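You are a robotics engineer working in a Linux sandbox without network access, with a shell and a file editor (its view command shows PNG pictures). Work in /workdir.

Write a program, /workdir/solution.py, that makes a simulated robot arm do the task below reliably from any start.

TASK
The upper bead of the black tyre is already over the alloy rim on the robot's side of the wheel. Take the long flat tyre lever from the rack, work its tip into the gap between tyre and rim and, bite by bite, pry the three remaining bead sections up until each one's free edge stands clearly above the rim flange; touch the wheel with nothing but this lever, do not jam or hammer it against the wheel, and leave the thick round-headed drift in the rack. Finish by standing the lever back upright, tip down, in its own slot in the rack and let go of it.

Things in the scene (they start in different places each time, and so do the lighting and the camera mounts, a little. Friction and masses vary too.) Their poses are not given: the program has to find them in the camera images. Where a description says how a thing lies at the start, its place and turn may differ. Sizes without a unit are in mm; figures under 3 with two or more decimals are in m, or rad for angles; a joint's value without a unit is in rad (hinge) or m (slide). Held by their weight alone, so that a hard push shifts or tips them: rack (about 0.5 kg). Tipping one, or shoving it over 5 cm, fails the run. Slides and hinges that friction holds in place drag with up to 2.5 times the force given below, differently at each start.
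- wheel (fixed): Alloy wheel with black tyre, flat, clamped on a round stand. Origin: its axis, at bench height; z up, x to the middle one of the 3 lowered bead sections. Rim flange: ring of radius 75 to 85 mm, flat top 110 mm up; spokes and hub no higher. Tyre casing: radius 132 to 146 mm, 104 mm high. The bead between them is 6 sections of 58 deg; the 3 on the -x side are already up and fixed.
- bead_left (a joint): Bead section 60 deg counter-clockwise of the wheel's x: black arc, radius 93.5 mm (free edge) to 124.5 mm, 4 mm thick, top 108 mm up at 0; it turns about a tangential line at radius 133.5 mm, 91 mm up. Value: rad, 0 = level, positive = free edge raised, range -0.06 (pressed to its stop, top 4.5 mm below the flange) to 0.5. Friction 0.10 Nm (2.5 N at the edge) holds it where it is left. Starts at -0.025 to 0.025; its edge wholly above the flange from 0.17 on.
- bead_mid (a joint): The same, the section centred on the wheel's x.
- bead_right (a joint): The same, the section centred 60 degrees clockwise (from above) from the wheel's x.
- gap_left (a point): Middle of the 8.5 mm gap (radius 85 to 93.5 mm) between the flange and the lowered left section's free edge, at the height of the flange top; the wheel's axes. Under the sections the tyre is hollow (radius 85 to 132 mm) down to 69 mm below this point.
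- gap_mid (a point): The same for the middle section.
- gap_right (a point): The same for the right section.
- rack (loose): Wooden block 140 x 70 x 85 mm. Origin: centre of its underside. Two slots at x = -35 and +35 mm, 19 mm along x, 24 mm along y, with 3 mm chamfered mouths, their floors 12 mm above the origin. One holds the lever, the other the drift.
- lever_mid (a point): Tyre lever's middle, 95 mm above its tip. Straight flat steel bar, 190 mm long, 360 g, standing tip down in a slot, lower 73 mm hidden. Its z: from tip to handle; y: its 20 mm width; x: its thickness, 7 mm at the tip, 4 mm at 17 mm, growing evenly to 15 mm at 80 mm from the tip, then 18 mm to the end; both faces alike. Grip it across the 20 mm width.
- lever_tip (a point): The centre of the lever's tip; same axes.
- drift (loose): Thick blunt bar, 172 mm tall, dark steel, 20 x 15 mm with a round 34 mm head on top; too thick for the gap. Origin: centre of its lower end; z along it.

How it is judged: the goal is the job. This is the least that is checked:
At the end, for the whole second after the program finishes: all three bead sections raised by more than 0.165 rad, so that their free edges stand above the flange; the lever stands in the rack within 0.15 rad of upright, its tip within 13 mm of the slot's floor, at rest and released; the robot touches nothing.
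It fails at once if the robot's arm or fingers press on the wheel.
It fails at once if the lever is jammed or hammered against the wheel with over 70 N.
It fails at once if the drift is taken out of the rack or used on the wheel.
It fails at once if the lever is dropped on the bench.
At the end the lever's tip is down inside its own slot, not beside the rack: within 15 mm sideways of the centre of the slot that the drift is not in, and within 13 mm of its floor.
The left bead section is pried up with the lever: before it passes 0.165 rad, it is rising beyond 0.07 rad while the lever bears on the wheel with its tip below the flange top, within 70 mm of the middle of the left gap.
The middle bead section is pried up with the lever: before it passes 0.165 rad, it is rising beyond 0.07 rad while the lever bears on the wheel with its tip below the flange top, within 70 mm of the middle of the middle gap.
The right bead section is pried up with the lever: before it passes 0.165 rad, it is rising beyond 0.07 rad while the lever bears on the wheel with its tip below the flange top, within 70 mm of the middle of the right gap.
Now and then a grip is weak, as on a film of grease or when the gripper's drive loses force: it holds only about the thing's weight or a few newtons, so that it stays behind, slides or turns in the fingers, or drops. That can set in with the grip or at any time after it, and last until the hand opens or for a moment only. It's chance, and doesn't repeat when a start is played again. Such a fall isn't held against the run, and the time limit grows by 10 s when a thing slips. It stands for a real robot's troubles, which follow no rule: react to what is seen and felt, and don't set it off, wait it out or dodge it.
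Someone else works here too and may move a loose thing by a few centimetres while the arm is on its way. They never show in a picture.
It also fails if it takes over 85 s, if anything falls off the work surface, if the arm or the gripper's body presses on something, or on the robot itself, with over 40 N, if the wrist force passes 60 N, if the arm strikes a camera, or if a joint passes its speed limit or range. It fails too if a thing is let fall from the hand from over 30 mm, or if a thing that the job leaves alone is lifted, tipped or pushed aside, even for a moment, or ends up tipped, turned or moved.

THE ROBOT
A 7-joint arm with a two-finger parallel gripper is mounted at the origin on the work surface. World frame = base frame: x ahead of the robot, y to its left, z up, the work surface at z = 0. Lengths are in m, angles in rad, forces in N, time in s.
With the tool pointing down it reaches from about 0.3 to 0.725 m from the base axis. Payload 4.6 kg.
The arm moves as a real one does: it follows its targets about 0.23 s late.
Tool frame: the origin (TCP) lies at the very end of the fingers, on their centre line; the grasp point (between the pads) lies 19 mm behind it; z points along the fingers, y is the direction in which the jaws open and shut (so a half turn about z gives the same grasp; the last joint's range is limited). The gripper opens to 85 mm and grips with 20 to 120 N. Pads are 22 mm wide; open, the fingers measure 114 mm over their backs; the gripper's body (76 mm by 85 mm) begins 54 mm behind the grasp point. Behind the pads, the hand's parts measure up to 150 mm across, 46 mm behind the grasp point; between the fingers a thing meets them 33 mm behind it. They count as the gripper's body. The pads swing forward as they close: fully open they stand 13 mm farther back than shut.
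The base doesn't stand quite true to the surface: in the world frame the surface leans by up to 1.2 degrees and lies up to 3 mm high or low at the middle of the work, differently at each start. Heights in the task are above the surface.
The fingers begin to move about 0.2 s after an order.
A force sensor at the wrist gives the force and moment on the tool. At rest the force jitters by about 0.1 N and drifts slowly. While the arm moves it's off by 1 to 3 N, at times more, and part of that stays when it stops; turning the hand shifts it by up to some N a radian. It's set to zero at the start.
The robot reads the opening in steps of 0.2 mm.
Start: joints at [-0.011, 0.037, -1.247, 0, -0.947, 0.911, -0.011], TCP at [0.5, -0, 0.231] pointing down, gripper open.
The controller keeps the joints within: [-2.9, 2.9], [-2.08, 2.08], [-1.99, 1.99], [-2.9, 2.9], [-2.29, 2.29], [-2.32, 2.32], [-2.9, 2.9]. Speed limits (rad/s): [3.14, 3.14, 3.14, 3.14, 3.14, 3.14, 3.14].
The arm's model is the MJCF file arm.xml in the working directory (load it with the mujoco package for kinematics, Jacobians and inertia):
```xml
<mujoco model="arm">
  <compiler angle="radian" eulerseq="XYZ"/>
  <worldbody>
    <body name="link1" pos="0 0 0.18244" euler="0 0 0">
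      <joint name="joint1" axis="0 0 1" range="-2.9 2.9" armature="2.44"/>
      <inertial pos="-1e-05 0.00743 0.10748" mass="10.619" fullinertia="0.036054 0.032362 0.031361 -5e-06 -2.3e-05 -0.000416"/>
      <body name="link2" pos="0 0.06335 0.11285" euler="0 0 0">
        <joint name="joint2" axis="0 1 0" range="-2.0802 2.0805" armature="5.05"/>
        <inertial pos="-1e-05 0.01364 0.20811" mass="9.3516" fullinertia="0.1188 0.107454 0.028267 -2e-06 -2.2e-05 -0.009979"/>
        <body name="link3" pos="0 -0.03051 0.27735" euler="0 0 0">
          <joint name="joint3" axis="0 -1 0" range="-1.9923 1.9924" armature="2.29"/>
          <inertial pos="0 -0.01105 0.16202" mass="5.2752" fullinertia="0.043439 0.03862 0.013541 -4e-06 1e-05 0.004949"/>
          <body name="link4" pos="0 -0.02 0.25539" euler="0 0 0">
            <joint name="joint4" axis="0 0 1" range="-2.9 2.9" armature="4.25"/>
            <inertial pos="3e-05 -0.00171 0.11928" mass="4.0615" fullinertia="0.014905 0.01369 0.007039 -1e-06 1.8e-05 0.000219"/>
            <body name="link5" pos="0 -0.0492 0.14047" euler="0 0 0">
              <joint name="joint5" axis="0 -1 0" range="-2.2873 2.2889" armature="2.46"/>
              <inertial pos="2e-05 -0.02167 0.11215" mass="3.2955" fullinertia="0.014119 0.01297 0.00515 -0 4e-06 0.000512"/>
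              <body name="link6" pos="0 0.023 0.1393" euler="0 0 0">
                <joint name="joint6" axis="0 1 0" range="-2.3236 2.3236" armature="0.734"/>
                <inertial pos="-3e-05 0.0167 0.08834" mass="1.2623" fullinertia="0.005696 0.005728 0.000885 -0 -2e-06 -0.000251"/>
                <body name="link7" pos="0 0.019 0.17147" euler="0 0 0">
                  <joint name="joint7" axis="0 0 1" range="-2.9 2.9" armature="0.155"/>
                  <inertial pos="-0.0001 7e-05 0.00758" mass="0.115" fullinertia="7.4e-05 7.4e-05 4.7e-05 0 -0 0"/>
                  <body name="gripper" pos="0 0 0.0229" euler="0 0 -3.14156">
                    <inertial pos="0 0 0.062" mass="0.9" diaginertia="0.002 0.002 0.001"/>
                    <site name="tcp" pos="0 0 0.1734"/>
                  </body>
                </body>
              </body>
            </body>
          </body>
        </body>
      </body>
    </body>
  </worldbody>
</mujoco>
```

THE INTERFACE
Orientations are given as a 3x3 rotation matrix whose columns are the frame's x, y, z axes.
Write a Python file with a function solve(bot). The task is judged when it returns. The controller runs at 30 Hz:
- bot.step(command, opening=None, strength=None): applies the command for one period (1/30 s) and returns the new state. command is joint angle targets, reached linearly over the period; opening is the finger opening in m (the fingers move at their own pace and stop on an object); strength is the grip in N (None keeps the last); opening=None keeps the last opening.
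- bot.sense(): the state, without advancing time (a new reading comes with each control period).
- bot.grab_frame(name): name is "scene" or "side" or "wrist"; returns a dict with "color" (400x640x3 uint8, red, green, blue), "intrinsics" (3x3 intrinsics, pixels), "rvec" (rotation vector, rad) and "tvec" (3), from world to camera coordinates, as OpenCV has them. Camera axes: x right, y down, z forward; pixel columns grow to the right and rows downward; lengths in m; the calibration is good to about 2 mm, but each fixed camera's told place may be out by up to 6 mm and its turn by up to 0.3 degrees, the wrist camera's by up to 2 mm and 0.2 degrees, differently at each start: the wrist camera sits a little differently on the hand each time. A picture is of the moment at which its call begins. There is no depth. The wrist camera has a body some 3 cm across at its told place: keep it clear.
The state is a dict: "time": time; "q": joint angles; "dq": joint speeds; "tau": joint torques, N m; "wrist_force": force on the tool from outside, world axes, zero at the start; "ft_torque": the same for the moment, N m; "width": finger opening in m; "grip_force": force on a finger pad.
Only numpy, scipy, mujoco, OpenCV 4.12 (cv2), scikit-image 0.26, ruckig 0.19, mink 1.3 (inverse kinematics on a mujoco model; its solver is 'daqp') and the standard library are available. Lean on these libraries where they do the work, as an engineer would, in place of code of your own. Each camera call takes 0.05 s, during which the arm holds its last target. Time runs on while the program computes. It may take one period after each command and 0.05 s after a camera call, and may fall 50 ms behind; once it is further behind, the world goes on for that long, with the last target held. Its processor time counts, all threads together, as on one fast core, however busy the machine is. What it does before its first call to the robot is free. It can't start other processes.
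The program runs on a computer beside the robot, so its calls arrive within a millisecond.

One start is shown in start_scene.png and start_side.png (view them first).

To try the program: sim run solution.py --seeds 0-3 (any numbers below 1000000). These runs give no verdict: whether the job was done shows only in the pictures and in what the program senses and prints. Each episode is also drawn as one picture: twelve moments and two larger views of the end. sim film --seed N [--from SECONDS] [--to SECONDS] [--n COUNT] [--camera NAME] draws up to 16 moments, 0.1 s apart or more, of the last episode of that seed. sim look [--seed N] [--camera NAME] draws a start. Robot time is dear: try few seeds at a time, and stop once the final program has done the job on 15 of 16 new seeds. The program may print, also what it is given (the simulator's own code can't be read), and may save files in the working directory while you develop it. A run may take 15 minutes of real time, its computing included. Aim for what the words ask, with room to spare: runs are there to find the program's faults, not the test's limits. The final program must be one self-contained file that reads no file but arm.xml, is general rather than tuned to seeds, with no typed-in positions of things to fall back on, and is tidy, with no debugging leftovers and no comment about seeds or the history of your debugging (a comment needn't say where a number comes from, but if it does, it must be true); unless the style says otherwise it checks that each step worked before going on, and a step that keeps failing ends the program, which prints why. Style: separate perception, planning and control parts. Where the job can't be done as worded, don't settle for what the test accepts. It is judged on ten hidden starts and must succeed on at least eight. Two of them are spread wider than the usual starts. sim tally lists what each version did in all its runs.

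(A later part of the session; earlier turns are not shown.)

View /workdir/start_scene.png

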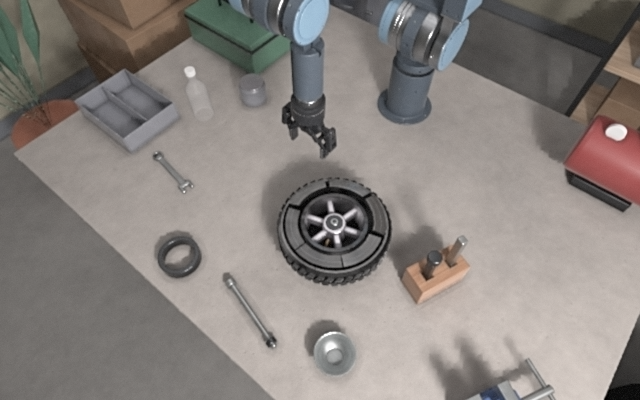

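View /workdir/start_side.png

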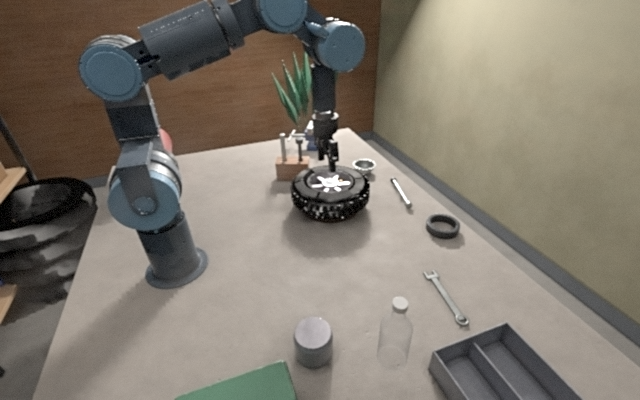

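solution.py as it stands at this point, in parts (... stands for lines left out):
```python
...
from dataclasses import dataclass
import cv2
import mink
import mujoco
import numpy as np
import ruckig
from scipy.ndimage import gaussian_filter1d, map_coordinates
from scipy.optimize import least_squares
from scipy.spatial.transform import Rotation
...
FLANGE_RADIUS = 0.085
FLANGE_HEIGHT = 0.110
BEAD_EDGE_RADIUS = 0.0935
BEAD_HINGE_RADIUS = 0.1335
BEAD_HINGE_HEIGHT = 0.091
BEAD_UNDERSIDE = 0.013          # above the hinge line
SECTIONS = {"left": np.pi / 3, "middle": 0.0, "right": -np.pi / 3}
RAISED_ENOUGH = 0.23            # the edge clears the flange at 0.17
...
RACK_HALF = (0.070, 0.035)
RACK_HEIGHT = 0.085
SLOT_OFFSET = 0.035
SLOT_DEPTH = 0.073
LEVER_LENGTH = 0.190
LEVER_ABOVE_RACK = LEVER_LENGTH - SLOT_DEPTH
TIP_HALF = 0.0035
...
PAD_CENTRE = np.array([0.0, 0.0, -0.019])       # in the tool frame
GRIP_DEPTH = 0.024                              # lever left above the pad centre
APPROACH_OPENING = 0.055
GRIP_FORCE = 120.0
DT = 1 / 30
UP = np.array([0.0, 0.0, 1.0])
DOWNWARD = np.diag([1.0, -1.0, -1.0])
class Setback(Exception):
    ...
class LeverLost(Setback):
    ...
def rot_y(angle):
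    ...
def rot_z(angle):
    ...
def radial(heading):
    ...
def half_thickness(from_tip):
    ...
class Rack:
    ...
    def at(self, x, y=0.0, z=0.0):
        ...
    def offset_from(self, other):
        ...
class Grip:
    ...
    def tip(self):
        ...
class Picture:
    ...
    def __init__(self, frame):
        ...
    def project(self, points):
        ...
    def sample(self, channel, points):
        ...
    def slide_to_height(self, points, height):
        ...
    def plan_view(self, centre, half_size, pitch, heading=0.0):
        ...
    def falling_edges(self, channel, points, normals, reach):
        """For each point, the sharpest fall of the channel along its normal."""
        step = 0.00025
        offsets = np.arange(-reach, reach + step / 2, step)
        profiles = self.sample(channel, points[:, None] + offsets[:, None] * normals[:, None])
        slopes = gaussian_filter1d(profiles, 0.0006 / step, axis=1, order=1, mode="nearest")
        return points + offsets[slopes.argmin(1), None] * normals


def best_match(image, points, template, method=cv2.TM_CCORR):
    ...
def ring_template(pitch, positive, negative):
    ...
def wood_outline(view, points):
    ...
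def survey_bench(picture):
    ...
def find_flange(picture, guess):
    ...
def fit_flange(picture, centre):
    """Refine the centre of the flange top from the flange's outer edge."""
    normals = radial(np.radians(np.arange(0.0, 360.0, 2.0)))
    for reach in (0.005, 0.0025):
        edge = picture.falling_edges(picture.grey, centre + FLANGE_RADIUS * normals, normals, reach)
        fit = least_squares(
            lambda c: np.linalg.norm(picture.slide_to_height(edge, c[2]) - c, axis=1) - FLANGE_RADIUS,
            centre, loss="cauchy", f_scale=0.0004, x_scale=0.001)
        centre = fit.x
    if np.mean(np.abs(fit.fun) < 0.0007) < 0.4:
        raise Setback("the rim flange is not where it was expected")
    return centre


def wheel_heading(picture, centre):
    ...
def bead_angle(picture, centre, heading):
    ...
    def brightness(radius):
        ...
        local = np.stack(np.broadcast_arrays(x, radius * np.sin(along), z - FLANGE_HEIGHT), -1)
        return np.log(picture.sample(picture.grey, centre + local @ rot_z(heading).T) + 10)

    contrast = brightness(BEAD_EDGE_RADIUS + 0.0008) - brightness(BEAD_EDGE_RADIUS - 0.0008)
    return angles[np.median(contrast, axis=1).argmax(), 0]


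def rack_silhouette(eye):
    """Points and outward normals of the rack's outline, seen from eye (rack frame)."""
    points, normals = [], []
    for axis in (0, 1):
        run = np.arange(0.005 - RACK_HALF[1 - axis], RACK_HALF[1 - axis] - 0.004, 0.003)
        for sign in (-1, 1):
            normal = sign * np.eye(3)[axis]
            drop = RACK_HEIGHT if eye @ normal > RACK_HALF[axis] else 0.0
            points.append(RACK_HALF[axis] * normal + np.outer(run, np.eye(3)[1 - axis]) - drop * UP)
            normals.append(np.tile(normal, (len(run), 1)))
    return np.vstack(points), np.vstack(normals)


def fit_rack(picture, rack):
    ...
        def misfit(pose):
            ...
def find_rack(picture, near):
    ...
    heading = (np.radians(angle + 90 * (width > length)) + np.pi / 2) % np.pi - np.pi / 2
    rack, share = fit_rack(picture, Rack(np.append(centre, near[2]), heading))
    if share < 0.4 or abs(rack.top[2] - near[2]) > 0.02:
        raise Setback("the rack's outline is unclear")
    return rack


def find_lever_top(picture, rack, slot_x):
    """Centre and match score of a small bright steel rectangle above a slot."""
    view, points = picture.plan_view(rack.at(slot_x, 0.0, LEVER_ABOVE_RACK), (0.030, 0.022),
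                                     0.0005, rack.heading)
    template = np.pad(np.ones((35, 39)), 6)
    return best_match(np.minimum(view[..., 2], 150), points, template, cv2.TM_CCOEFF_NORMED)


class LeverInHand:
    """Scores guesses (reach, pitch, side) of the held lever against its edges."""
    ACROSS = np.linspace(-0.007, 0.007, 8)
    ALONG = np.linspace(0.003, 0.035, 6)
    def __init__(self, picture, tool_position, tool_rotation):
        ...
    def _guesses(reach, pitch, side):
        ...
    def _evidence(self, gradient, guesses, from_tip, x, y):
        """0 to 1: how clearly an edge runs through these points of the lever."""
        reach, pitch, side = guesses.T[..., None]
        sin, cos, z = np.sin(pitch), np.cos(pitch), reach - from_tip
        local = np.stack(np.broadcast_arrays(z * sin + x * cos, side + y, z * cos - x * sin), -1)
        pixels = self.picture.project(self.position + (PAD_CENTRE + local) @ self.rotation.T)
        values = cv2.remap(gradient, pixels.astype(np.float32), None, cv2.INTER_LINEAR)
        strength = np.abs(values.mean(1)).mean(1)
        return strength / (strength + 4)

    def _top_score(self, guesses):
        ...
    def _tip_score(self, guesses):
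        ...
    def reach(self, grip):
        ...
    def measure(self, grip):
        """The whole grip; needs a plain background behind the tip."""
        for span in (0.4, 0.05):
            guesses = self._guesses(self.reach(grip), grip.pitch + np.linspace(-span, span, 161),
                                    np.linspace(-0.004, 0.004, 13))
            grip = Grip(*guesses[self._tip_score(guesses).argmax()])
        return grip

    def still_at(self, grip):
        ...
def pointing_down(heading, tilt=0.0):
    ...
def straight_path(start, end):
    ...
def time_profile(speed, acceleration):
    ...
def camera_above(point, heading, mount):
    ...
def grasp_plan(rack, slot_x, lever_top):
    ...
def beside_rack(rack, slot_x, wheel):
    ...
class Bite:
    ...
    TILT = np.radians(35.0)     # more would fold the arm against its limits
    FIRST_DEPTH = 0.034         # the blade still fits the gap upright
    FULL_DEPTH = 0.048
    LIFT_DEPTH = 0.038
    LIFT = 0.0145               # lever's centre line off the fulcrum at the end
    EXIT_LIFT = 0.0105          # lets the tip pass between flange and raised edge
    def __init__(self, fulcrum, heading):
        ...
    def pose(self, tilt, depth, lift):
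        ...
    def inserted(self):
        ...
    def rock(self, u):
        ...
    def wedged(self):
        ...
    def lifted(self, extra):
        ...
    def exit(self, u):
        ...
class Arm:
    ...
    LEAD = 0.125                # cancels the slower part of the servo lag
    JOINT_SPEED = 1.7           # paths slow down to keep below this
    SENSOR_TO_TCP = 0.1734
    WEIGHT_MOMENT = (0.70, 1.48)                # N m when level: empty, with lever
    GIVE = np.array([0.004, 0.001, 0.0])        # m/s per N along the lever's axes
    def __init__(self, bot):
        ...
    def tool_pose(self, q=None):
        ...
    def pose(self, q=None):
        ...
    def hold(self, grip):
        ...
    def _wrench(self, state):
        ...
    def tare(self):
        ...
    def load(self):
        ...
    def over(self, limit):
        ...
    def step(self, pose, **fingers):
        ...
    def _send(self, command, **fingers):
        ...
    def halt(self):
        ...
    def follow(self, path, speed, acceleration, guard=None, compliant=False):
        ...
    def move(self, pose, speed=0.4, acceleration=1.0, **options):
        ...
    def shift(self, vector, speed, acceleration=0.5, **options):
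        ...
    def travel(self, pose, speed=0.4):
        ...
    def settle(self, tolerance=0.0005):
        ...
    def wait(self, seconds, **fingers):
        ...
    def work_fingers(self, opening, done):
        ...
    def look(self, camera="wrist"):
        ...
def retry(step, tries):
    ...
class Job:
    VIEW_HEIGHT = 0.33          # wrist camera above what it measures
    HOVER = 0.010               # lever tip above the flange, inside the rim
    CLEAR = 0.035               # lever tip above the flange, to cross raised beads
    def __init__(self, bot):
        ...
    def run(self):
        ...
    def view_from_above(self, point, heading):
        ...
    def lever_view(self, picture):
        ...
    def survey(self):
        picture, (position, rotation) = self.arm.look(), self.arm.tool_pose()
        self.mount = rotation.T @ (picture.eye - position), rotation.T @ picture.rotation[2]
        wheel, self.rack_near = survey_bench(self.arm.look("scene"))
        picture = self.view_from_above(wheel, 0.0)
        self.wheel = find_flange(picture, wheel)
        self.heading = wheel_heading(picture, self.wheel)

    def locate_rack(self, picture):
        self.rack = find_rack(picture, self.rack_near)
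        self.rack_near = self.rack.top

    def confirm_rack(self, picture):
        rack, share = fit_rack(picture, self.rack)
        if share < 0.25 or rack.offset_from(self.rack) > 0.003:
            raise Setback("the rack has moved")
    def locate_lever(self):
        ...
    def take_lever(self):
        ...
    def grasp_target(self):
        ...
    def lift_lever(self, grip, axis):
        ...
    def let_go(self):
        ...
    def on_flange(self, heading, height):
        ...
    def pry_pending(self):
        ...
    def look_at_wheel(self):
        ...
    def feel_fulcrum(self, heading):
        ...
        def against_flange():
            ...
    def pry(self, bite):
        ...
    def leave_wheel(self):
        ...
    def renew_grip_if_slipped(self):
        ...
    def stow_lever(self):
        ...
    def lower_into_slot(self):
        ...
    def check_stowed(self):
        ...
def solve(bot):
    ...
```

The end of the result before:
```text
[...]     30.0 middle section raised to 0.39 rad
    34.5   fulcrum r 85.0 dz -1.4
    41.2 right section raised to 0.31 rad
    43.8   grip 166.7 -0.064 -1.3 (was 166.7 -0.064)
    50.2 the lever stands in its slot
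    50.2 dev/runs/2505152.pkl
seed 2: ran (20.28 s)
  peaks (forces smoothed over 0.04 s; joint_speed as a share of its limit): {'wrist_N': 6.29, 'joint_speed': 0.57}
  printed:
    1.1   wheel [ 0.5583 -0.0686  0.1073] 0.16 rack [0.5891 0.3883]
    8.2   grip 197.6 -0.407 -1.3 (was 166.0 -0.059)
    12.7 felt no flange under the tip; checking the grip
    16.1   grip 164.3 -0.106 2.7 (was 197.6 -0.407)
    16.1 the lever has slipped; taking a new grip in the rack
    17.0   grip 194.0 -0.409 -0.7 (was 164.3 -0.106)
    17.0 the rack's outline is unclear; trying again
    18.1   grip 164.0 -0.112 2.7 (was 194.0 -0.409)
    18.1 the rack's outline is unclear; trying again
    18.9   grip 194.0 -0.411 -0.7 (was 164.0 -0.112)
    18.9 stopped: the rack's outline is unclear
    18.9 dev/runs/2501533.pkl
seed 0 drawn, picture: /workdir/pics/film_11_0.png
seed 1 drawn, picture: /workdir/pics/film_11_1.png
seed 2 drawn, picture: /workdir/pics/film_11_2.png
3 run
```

```bash
cd /workdir/dev; cat > ld.py <<'E'
import sys,os,pickle,cv2,numpy as np
sys.path.insert(0,'/workdir')
from solution import *
np.set_printoptions(precision=3,suppress=True,linewidth=200)
def load(n): return pickle.load(open(f'/workdir/dev/runs/{n}.pkl','rb'))
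def mont(frs,cols=3,crop=None,sc=1):
    ims=[]
    for fr in frs:
        im=fr['color'][...,::-1].copy()
        if crop: im=im[crop[1]:crop[3],crop[0]:crop[2]]
        im=cv2.resize(im,None,fx=sc,fy=sc,interpolation=cv2.INTER_CUBIC)
        cv2.putText(im,'%.1f '%fr['time']+fr['tag'],(5,15),0,.5,(0,0,255)); ims.append(im)
    while len(ims)%cols: ims.append(ims[0]*0)
    cv2.imwrite('/workdir/m.png',np.vstack([np.hstack(ims[i:i+cols]) for i in range(0,len(ims),cols)]))
def near(n,*ts):
    F=load(n)['frames']; return [min(F,key=lambda f:abs(f['time']-t)) for t in ts]
_m=mujoco.MjModel.from_xml_path('/workdir/arm.xml'); _d=mujoco.MjData(_m)
def trace(n,t0,t1,k=3):
    for l in [l for l in load(n)['log'] if t0<=l['time']<=t1][::k]:
        _d.qpos[:]=l['q']; mujoco.mj_kinematics(_m,_d); p=_d.site_xpos[0].copy(); R=_d.site_xmat[0].reshape(3,3)
        g=Grip(*l['grip']) if l['grip'] else None; off=g.tip if g else np.zeros(3); z=R[:,2]
        F=l['wrist_force']-l['zero'][0]; M=l['ft_torque']-Arm.WEIGHT_MOMENT[g is not None]*np.cross(UP,z)-l['zero'][1]
        L=np.cross(M,z)/(.1734+off[2])+z*(z@F); p=p+R@off
        print('%.2f'%l['time'],l['tag'],(p*1e3).round(1),((p-l['cmd'])*1e3).round(1),(L@R).round(1),'w %.1f g %.0f'%(l['width']*1e3,l['grip_force']))
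def phases(n):
    L=load(n)['log']; last=None; out=[]
    for l in L:
        if l['tag']!=last: out.append('%.1f %s'%(l['time'],l['tag'])); last=l['tag']
    print(' | '.join(out))
E
python -c "
from ld import *
mont(near(2504807,7.7,44,45.8)+near(2501533,7,8.2,16.1))
phases(2505152)"
```

View /workdir/m.png

View /workdir/pics/film_11_1.png

```text
0.1 view_from_above:627 | 0.8 view_from_above:628 | 1.1 take_lever:673 | 1.1 view_from_above:627 | 2.5 view_from_above:628 | 2.9 view_from_above:627 | 3.6 view_from_above:628 | 3.8 take_lever:679 | 4.5 take_lever:680 | 4.7 take_lever:679 | 5.4 take_lever:680 | 5.5 take_lever:683 | 6.0 lift_lever:703 | 7.0 lift_lever:704 | 7.1 take_lever:690 | 7.9 take_lever:691 | 8.0 pry_pending:730 | 9.1 look_at_wheel:747 | 9.2 pry_pending:734 | 9.7 look_at_wheel:747 | 9.8 feel_fulcrum:757 | 11.0 feel_fulcrum:764 | 11.2 feel_fulcrum:765 | 11.7 feel_fulcrum:766 | 11.7 feel_fulcrum:768 | 12.1 feel_fulcrum:777 | 12.8 pry:783 | 13.4 pry:784 | 14.4 pry:787 | 16.3 pry:789 | 17.2 pry:790 | 18.0 pry:791 | 19.1 pry:793 | 19.2 pry_pending:734 | 20.6 look_at_wheel:747 | 20.6 feel_fulcrum:757 | 21.9 feel_fulcrum:764 | 22.1 feel_fulcrum:765 | 22.6 feel_fulcrum:766 | 22.6 feel_fulcrum:768 | 22.9 feel_fulcrum:777 | 23.7 pry:783 | 24.2 pry:784 | 25.3 pry:787 | 27.2 pry:789 | 28.1 pry:790 | 28.9 pry:791 | 30.0 pry:793 | 30.1 pry_pending:734 | 31.4 look_at_wheel:747 | 31.6 feel_fulcrum:757 | 32.6 feel_fulcrum:764 | 32.9 feel_fulcrum:765 | 33.4 feel_fulcrum:766 | 33.4 feel_fulcrum:768 | 33.8 feel_fulcrum:777 | 34.5 pry:783 | 35.1 pry:784 | 36.1 pry:787 | 38.0 pry:789 | 39.2 pry:790 | 40.1 pry:791 | 41.2 pry:793 | 41.3 leave_wheel:802 | 42.0 leave_wheel:803 | 43.3 leave_wheel:804 | 43.7 stow_lever:820 | 43.8 stow_lever:821 | 43.9 stow_lever:826 | 44.6 stow_lever:827 | 45.1 lower_into_slot:847 | 48.3 let_go:715 | 48.8 let_go:718 | 49.4 let_go:719 | 49.4 view_from_above:627 | 50.1 view_from_above:628
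```

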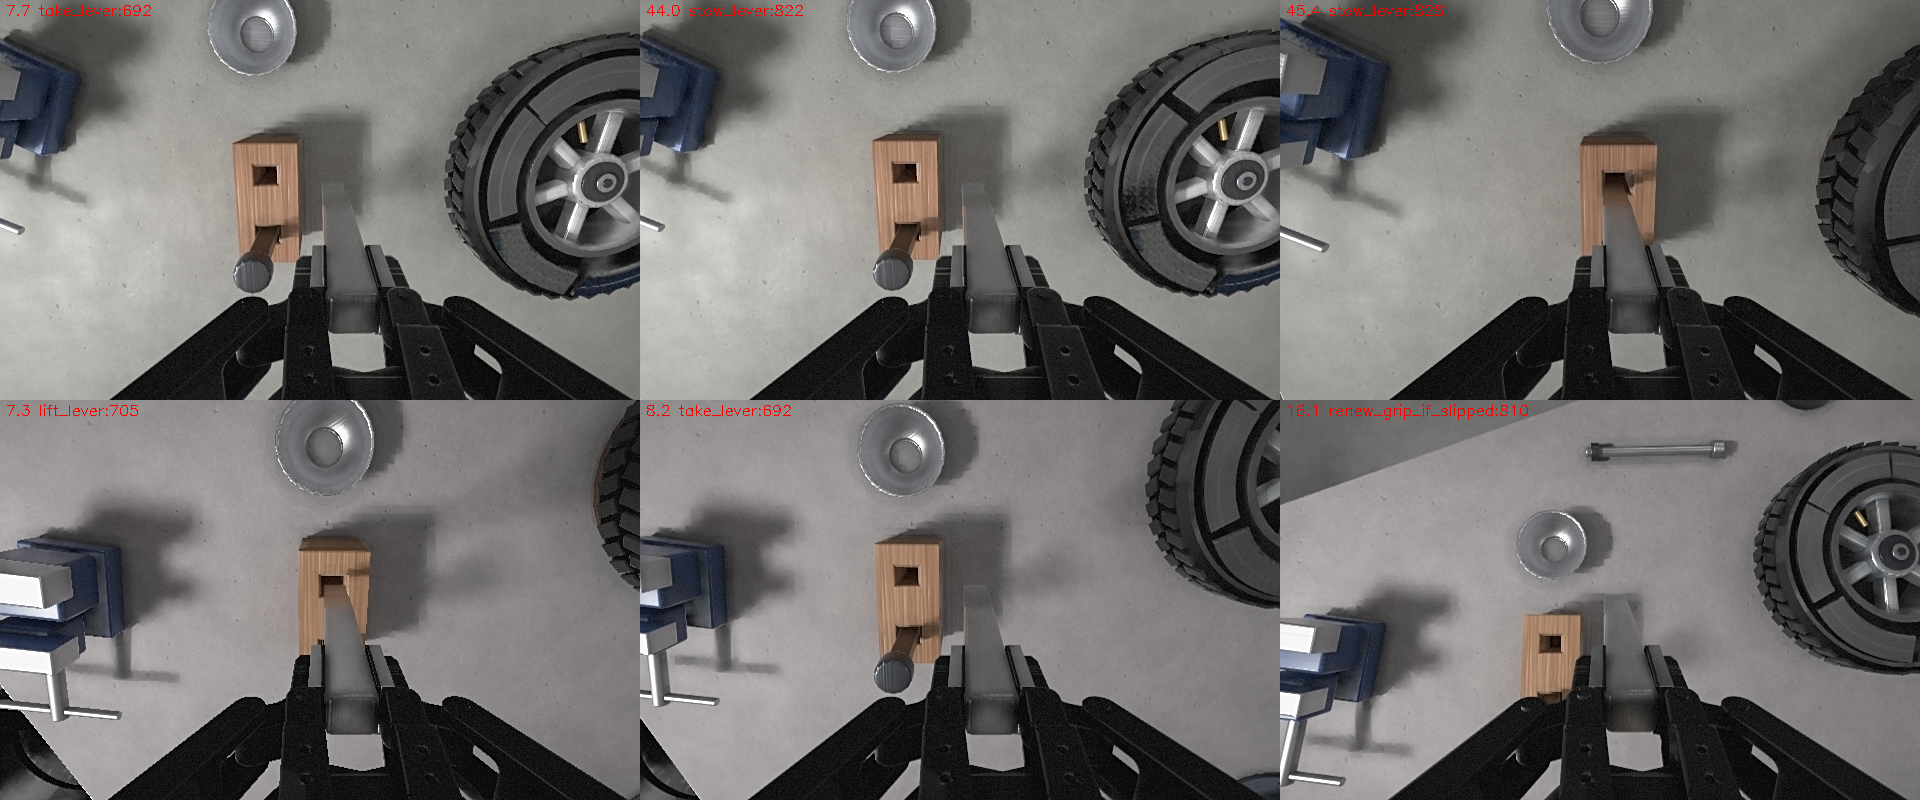

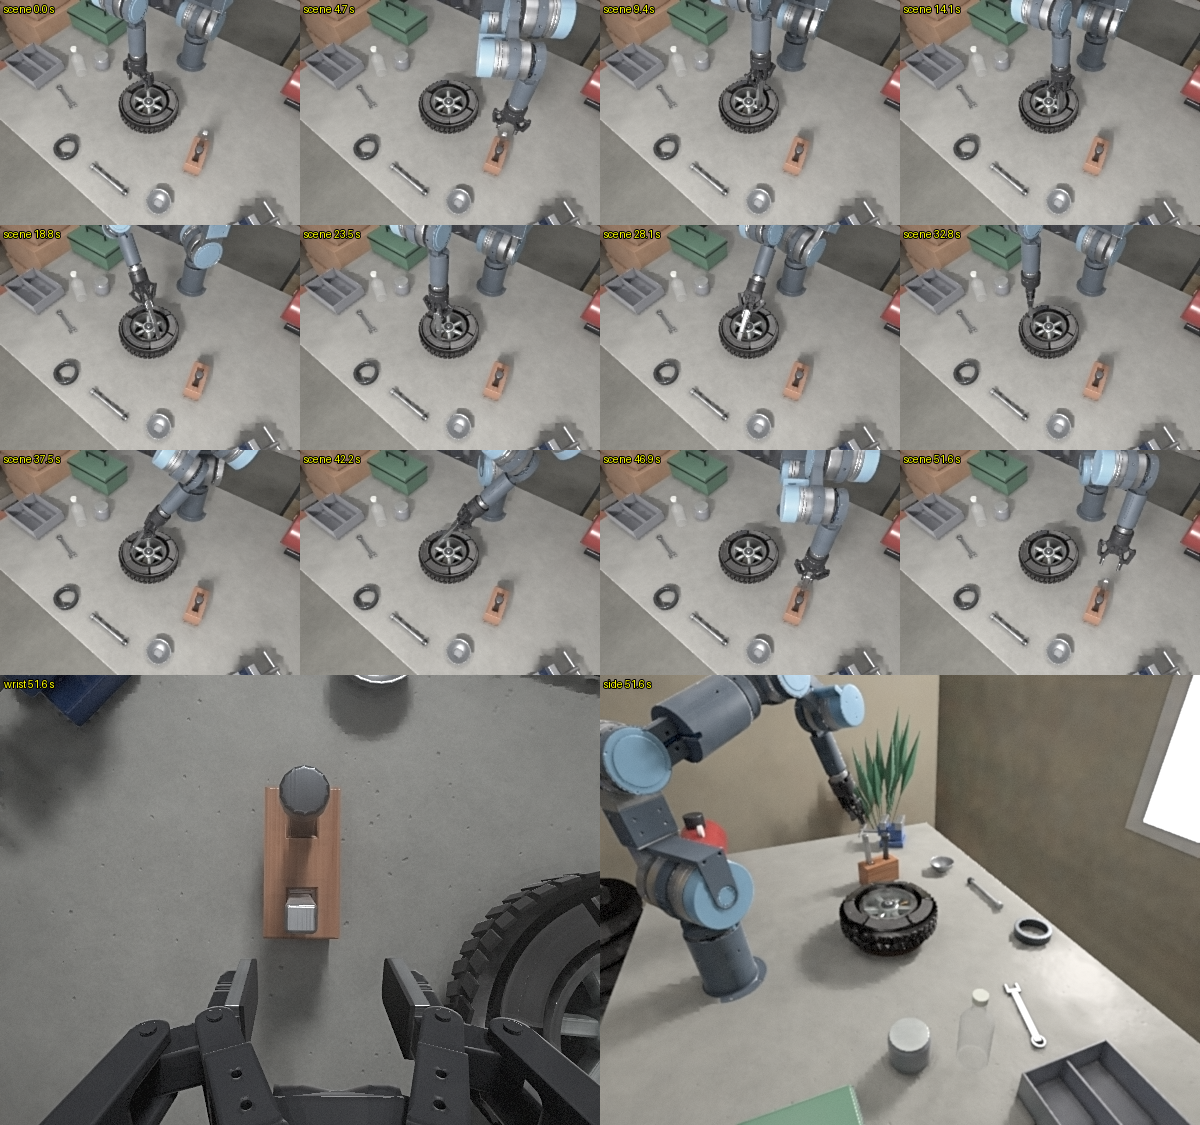

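```bash
cd /workdir; python - <<'E'
s=open('solution.py').read()
a=s.index('def rack_silhouette'); b=s.index('def find_lever_top')
s=s[:a]+'''def rack_outline(eye):
    """Points and outward normals round the rack's top, in its own frame.

    Also returns each point's drop to the lower edge of a side face that shows
    from the eye; the wood's colour may end at either edge of such a face.
    """
    points, normals = [], []
    for axis in (0, 1):
        run = np.arange(0.005 - RACK_HALF[1 - axis], RACK_HALF[1 - axis] - 0.004, 0.003)
        for normal in (-np.eye(3)[axis], np.eye(3)[axis]):
            points.append(RACK_HALF[axis] * normal + np.outer(run, np.eye(3)[1 - axis]))
            normals.append(np.tile(normal, (len(run), 1)))
    points, normals = np.vstack(points), np.vstack(normals)
    return points, normals, RACK_HEIGHT * (((eye - points) * normals).sum(1) > 0)


def fit_rack(picture, rack, free_height=False):
    """Refine a rack pose on its outline; also returns the share of outline found."""
    warmth = picture.rgb[..., 0] - picture.rgb[..., 2]
    height = rack.top[2]
    for reach in (0.014, 0.005, 0.003):
        turn = rot_z(rack.heading)
        points, normals, drop = rack_outline(turn.T @ (picture.eye - rack.top))
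        (upper, fall), (lower, lower_fall) = (
            picture.falling_edges(warmth, rack.top + (points - np.outer(d, UP)) @ turn.T, normals @ turn.T, reach)
            for d in (0 * drop, drop))
        edge = np.where((fall > 0.6 * lower_fall)[:, None], upper, lower)
        clear = np.maximum(fall, lower_fall) > 0.25 * np.percentile(fall, 75)

        def misfit(pose):
            centre = np.append(pose[:2], pose[3] if free_height else height)
            upper, lower = ((((picture.slide_to_height(edge, centre[2] - d) - centre) @ rot_z(pose[2])
                              - points) * normals).sum(1) for d in (0 * drop, drop))
            return np.where(np.abs(upper) <= np.abs(lower), upper, lower) * clear

        start = [*rack.top[:2], rack.heading, rack.top[2]][:3 + free_height]
        fit = least_squares(misfit, start, loss="cauchy", f_scale=0.0006,
                            x_scale=[0.001, 0.001, 0.01, 0.001][:len(start)], max_nfev=15)
        rack = Rack(np.append(fit.x[:2], fit.x[3] if free_height else height), fit.x[2])
    found, ends = clear & (np.abs(fit.fun) < 0.001), normals[:, 0] != 0
    return rack, min(found[ends].mean(), found[~ends].mean())


def find_rack(picture, near, free_height=False):
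    """The rack's pose within some 8 cm of a point at the height of its top."""
    outline = wood_outline(*picture.plan_view(near, (0.16, 0.16), 0.002))
    centre, (length, width), angle = cv2.minAreaRect(outline[:, :2].astype(np.float32))
    heading = (np.radians(angle + 90 * (width > length)) + np.pi / 2) % np.pi - np.pi / 2
    # Side faces widen the patch towards the camera: start from its far edges.
    turn = rot_z(heading)[:2, :2]
    excess = np.maximum(np.sort([length, width])[::-1] / 2 - RACK_HALF, 0.0)
    centre = centre - turn @ (excess * np.sign((picture.eye[:2] - centre) @ turn))
    rack, share = fit_rack(picture, Rack(np.append(centre, near[2]), heading), free_height)
    if share < 0.35 or abs(rack.top[2] - near[2]) > 0.025:
        raise Setback("the rack's outline is unclear")
    return rack


'''+s[b:]
s=s.replace('''"""For each point, the sharpest fall of the channel along its normal."""''','''"""For each point, place and slope of the channel's sharpest fall along its normal."""''')
s=s.replace("return points + offsets[slopes.argmin(1), None] * normals","return points + offsets[slopes.argmin(1), None] * normals, -slopes.min(1)")
s=s.replace("edge = picture.falling_edges(picture.grey,","edge, _ = picture.falling_edges(picture.grey,")
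s=s.replace('''    def locate_rack(self, picture):
        self.rack = find_rack(picture, self.rack_near)''','''    def locate_rack(self, picture):
        """The first view, from straight above, also gives the rack's height."""
        self.rack = find_rack(picture, self.rack_near, free_height=self.rack is None)''')
s=s.replace("ALONG = np.linspace(0.003, 0.035, 6)","ALONG = np.linspace(0.004, 0.060, 10)")
s=s.replace("strength / (strength + 4)","strength / (strength + 2.5)")
s=s.replace('''        for span in (0.4, 0.05):
            guesses = self._guesses(self.reach(grip), grip.pitch + np.linspace(-span, span, 161),
                                    np.linspace(-0.004, 0.004, 13))
            grip = Grip(*guesses[self._tip_score(guesses).argmax()])
''','''        pitches = np.arange(-0.27, 0.45, 0.004)     # further back the fingers hide the tip
        for _ in range(2):
            guesses = self._guesses(self.reach(grip), pitches, np.linspace(-0.004, 0.004, 13))
            grip = Grip(*guesses[self._tip_score(guesses).argmax()])
            pitches = grip.pitch + np.linspace(-0.06, 0.06, 81)
''')
open('solution.py','w').write(s)
E
cd dev; cat > t9.py <<'E'
from ld import *
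import time,glob
names=sys.argv[1:] 
for n in names:
    F=load(n)['frames']; rack=None; print('==',n)
    for f in F[3:]:
        t=f['tag'].split(':')[0]; P=Picture(f); out=''
        if t in('look_at_wheel','pry_pending'): continue
        try:
            if rack is None: rack=find_rack(P,np.r_[P.eye[:2],.085],True)
            t0=time.time(); r,sh=fit_rack(P,rack); out+='fit %s %.3f %.2f'%((r.top-rack.top)[:2]*1e3,r.heading-rack.heading,sh)
            r=find_rack(P,rack.top+[.03,-.02,0]); out+=' find %s %.3f %.2f'%((r.top-rack.top)[:2]*1e3,r.heading-rack.heading,fit_rack(P,r)[1])
        except Setback as e: out+=str(e)
        w=[l for l in load(n)['log'] if l['time']<=f['time']][-1]['width']
        if w<.025:
            V=LeverInHand(P,f['p'],f['R']); g=V.measure(Grip()); G=V._guesses(g.reach,np.arange(-.27,.45,.004),np.linspace(-.004,.004,13)); sc=V._tip_score(G)
            out+=' grip %.1f %.3f %.1f sc %.2f 2nd %.2f'%(g.reach*1e3,g.pitch,g.side*1e3,sc.max(),sc[abs(G[:,1]-g.pitch)>.03].max())
        print('%.1f'%f['time'],t,out)
E
python t9.py 2504807 2505152 2501533
```

```text
== 2504807
2.9 view_from_above fit [0.011 0.002] 0.000 0.48 find [-0.004  0.005] 0.000 0.48
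3.5 view_from_above fit [0.091 0.349] -0.001 0.64 find [0.095 0.347] -0.001 0.64
4.4 take_lever fit [0.535 0.288] -0.002 0.83 find [0.526 0.296] -0.002 0.83
5.2 take_lever fit [ 0.6   -0.115] 0.003 0.71 find [ 0.62  -0.117] 0.003 0.81
6.8 lift_lever fit [0.422 0.032] -0.006 0.50 find [11.852 -0.663] -0.006 0.50 grip 167.3 0.004 -4.0 sc 1.50 2nd 1.42
7.7 take_lever fit [1.041 0.361] -0.009 0.79 find [1.045 0.341] -0.008 0.76 grip 165.8 -0.043 -0.7 sc 1.17 2nd 0.76
44.0 stow_lever fit [0.876 0.247] -0.007 0.74 find [0.879 0.24 ] -0.007 0.74 grip 165.8 -0.040 -0.7 sc 1.16 2nd 0.86
44.2 stow_lever fit [0.879 0.241] -0.007 0.74 find [0.896 0.245] -0.006 0.74 grip 165.8 -0.040 -0.7 sc 1.07 2nd 0.85
44.4 stow_lever fit [1.011 0.297] -0.007 0.76 find [1.015 0.308] -0.006 0.76 grip 165.8 -0.039 -0.7 sc 1.12 2nd 0.85
45.4 stow_lever fit [ 0.442 -0.011] -0.005 0.50 find [ 8.155 -0.477] -0.005 0.50 grip 167.6 0.014 0.7 sc 1.68 2nd 1.34
== 2505152
2.8 view_from_above fit [ 0.015 -0.005] 0.000 0.79 find [-0.008 -0.008] 0.000 0.79
3.7 view_from_above fit [ 0.333 -0.479] -0.001 0.67 find [ 0.332 -0.48 ] -0.001 0.67
4.6 take_lever fit [ 0.698 -0.48 ] 0.001 0.74 find [ 0.704 -0.484] 0.001 0.74
5.4 take_lever fit [ 0.826 -0.521] 0.001 0.74 find [ 0.823 -0.517] 0.001 0.74
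7.0 lift_lever fit [ 0.455 -0.466] -0.000 0.74 find [ 0.453 -0.467] -0.000 0.74 grip 169.1 -0.015 -2.7 sc 1.20 2nd 1.16
7.9 take_lever fit [ 0.721 -0.337] -0.005 0.84 find [ 0.719 -0.347] -0.005 0.84 grip 166.7 -0.063 -1.3 sc 1.39 2nd 0.91
43.8 stow_lever fit [ 0.805 -0.242] -0.002 0.83 find [ 0.808 -0.246] -0.003 0.83 grip 166.7 -0.063 -1.3 sc 1.47 2nd 0.86
45.0 stow_lever fit [ 0.462 -0.484] 0.001 0.74 find [ 0.471 -0.471] 0.001 0.74 grip 169.1 -0.015 -0.7 sc 1.20 2nd 1.19
50.2 view_from_above fit [ 0.271 -0.561] -0.000 0.60 find [ 0.201 -0.579] -0.000 0.60
== 2501533
3.1 view_from_above fit [-0.     0.008] 0.000 0.45 find [-0.015  0.014] 0.000 0.45
4.0 view_from_above fit [-0.328  0.758] 0.000 0.62 find [-0.317  0.767] 0.000 0.62
4.8 take_lever fit [-0.168  1.064] -0.001 0.81 find [-0.18   1.073] -0.001 0.79
5.7 take_lever fit [0.026 0.945] 0.003 0.69 find [0.037 0.944] 0.003 0.69
7.3 lift_lever fit [-0.706 -0.241] -0.011 0.50 find [10.223 -4.726] -0.013 0.45 grip 166.1 -0.004 0.0 sc 1.55 2nd 1.37
8.2 take_lever fit [ 0.196 -0.426] -0.018 0.74 find [ 0.155 -0.431] -0.018 0.74 grip 165.5 -0.051 2.7 sc 1.04 2nd 0.84
16.1 renew_grip_if_slipped fit [0.149 0.199] -0.018 0.50the rack's outline is unclear grip 165.8 -0.110 1.3 sc 1.42 2nd 0.90
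17.0 stow_lever fit [ 0.28  -0.366] -0.021 0.69 find [ 0.276 -0.36 ] -0.020 0.69 grip 164.9 -0.108 2.7 sc 0.93 2nd 0.88
18.1 stow_lever fit [0.165 0.321] -0.020 0.50the rack's outline is unclear grip 165.2 -0.113 2.7 sc 1.40 2nd 0.86
18.9 stow_lever fit [ 0.285 -0.361] -0.021 0.69 find [ 0.296 -0.372] -0.021 0.69 grip 164.3 -0.158 2.7 sc 0.94 2nd 0.92
```

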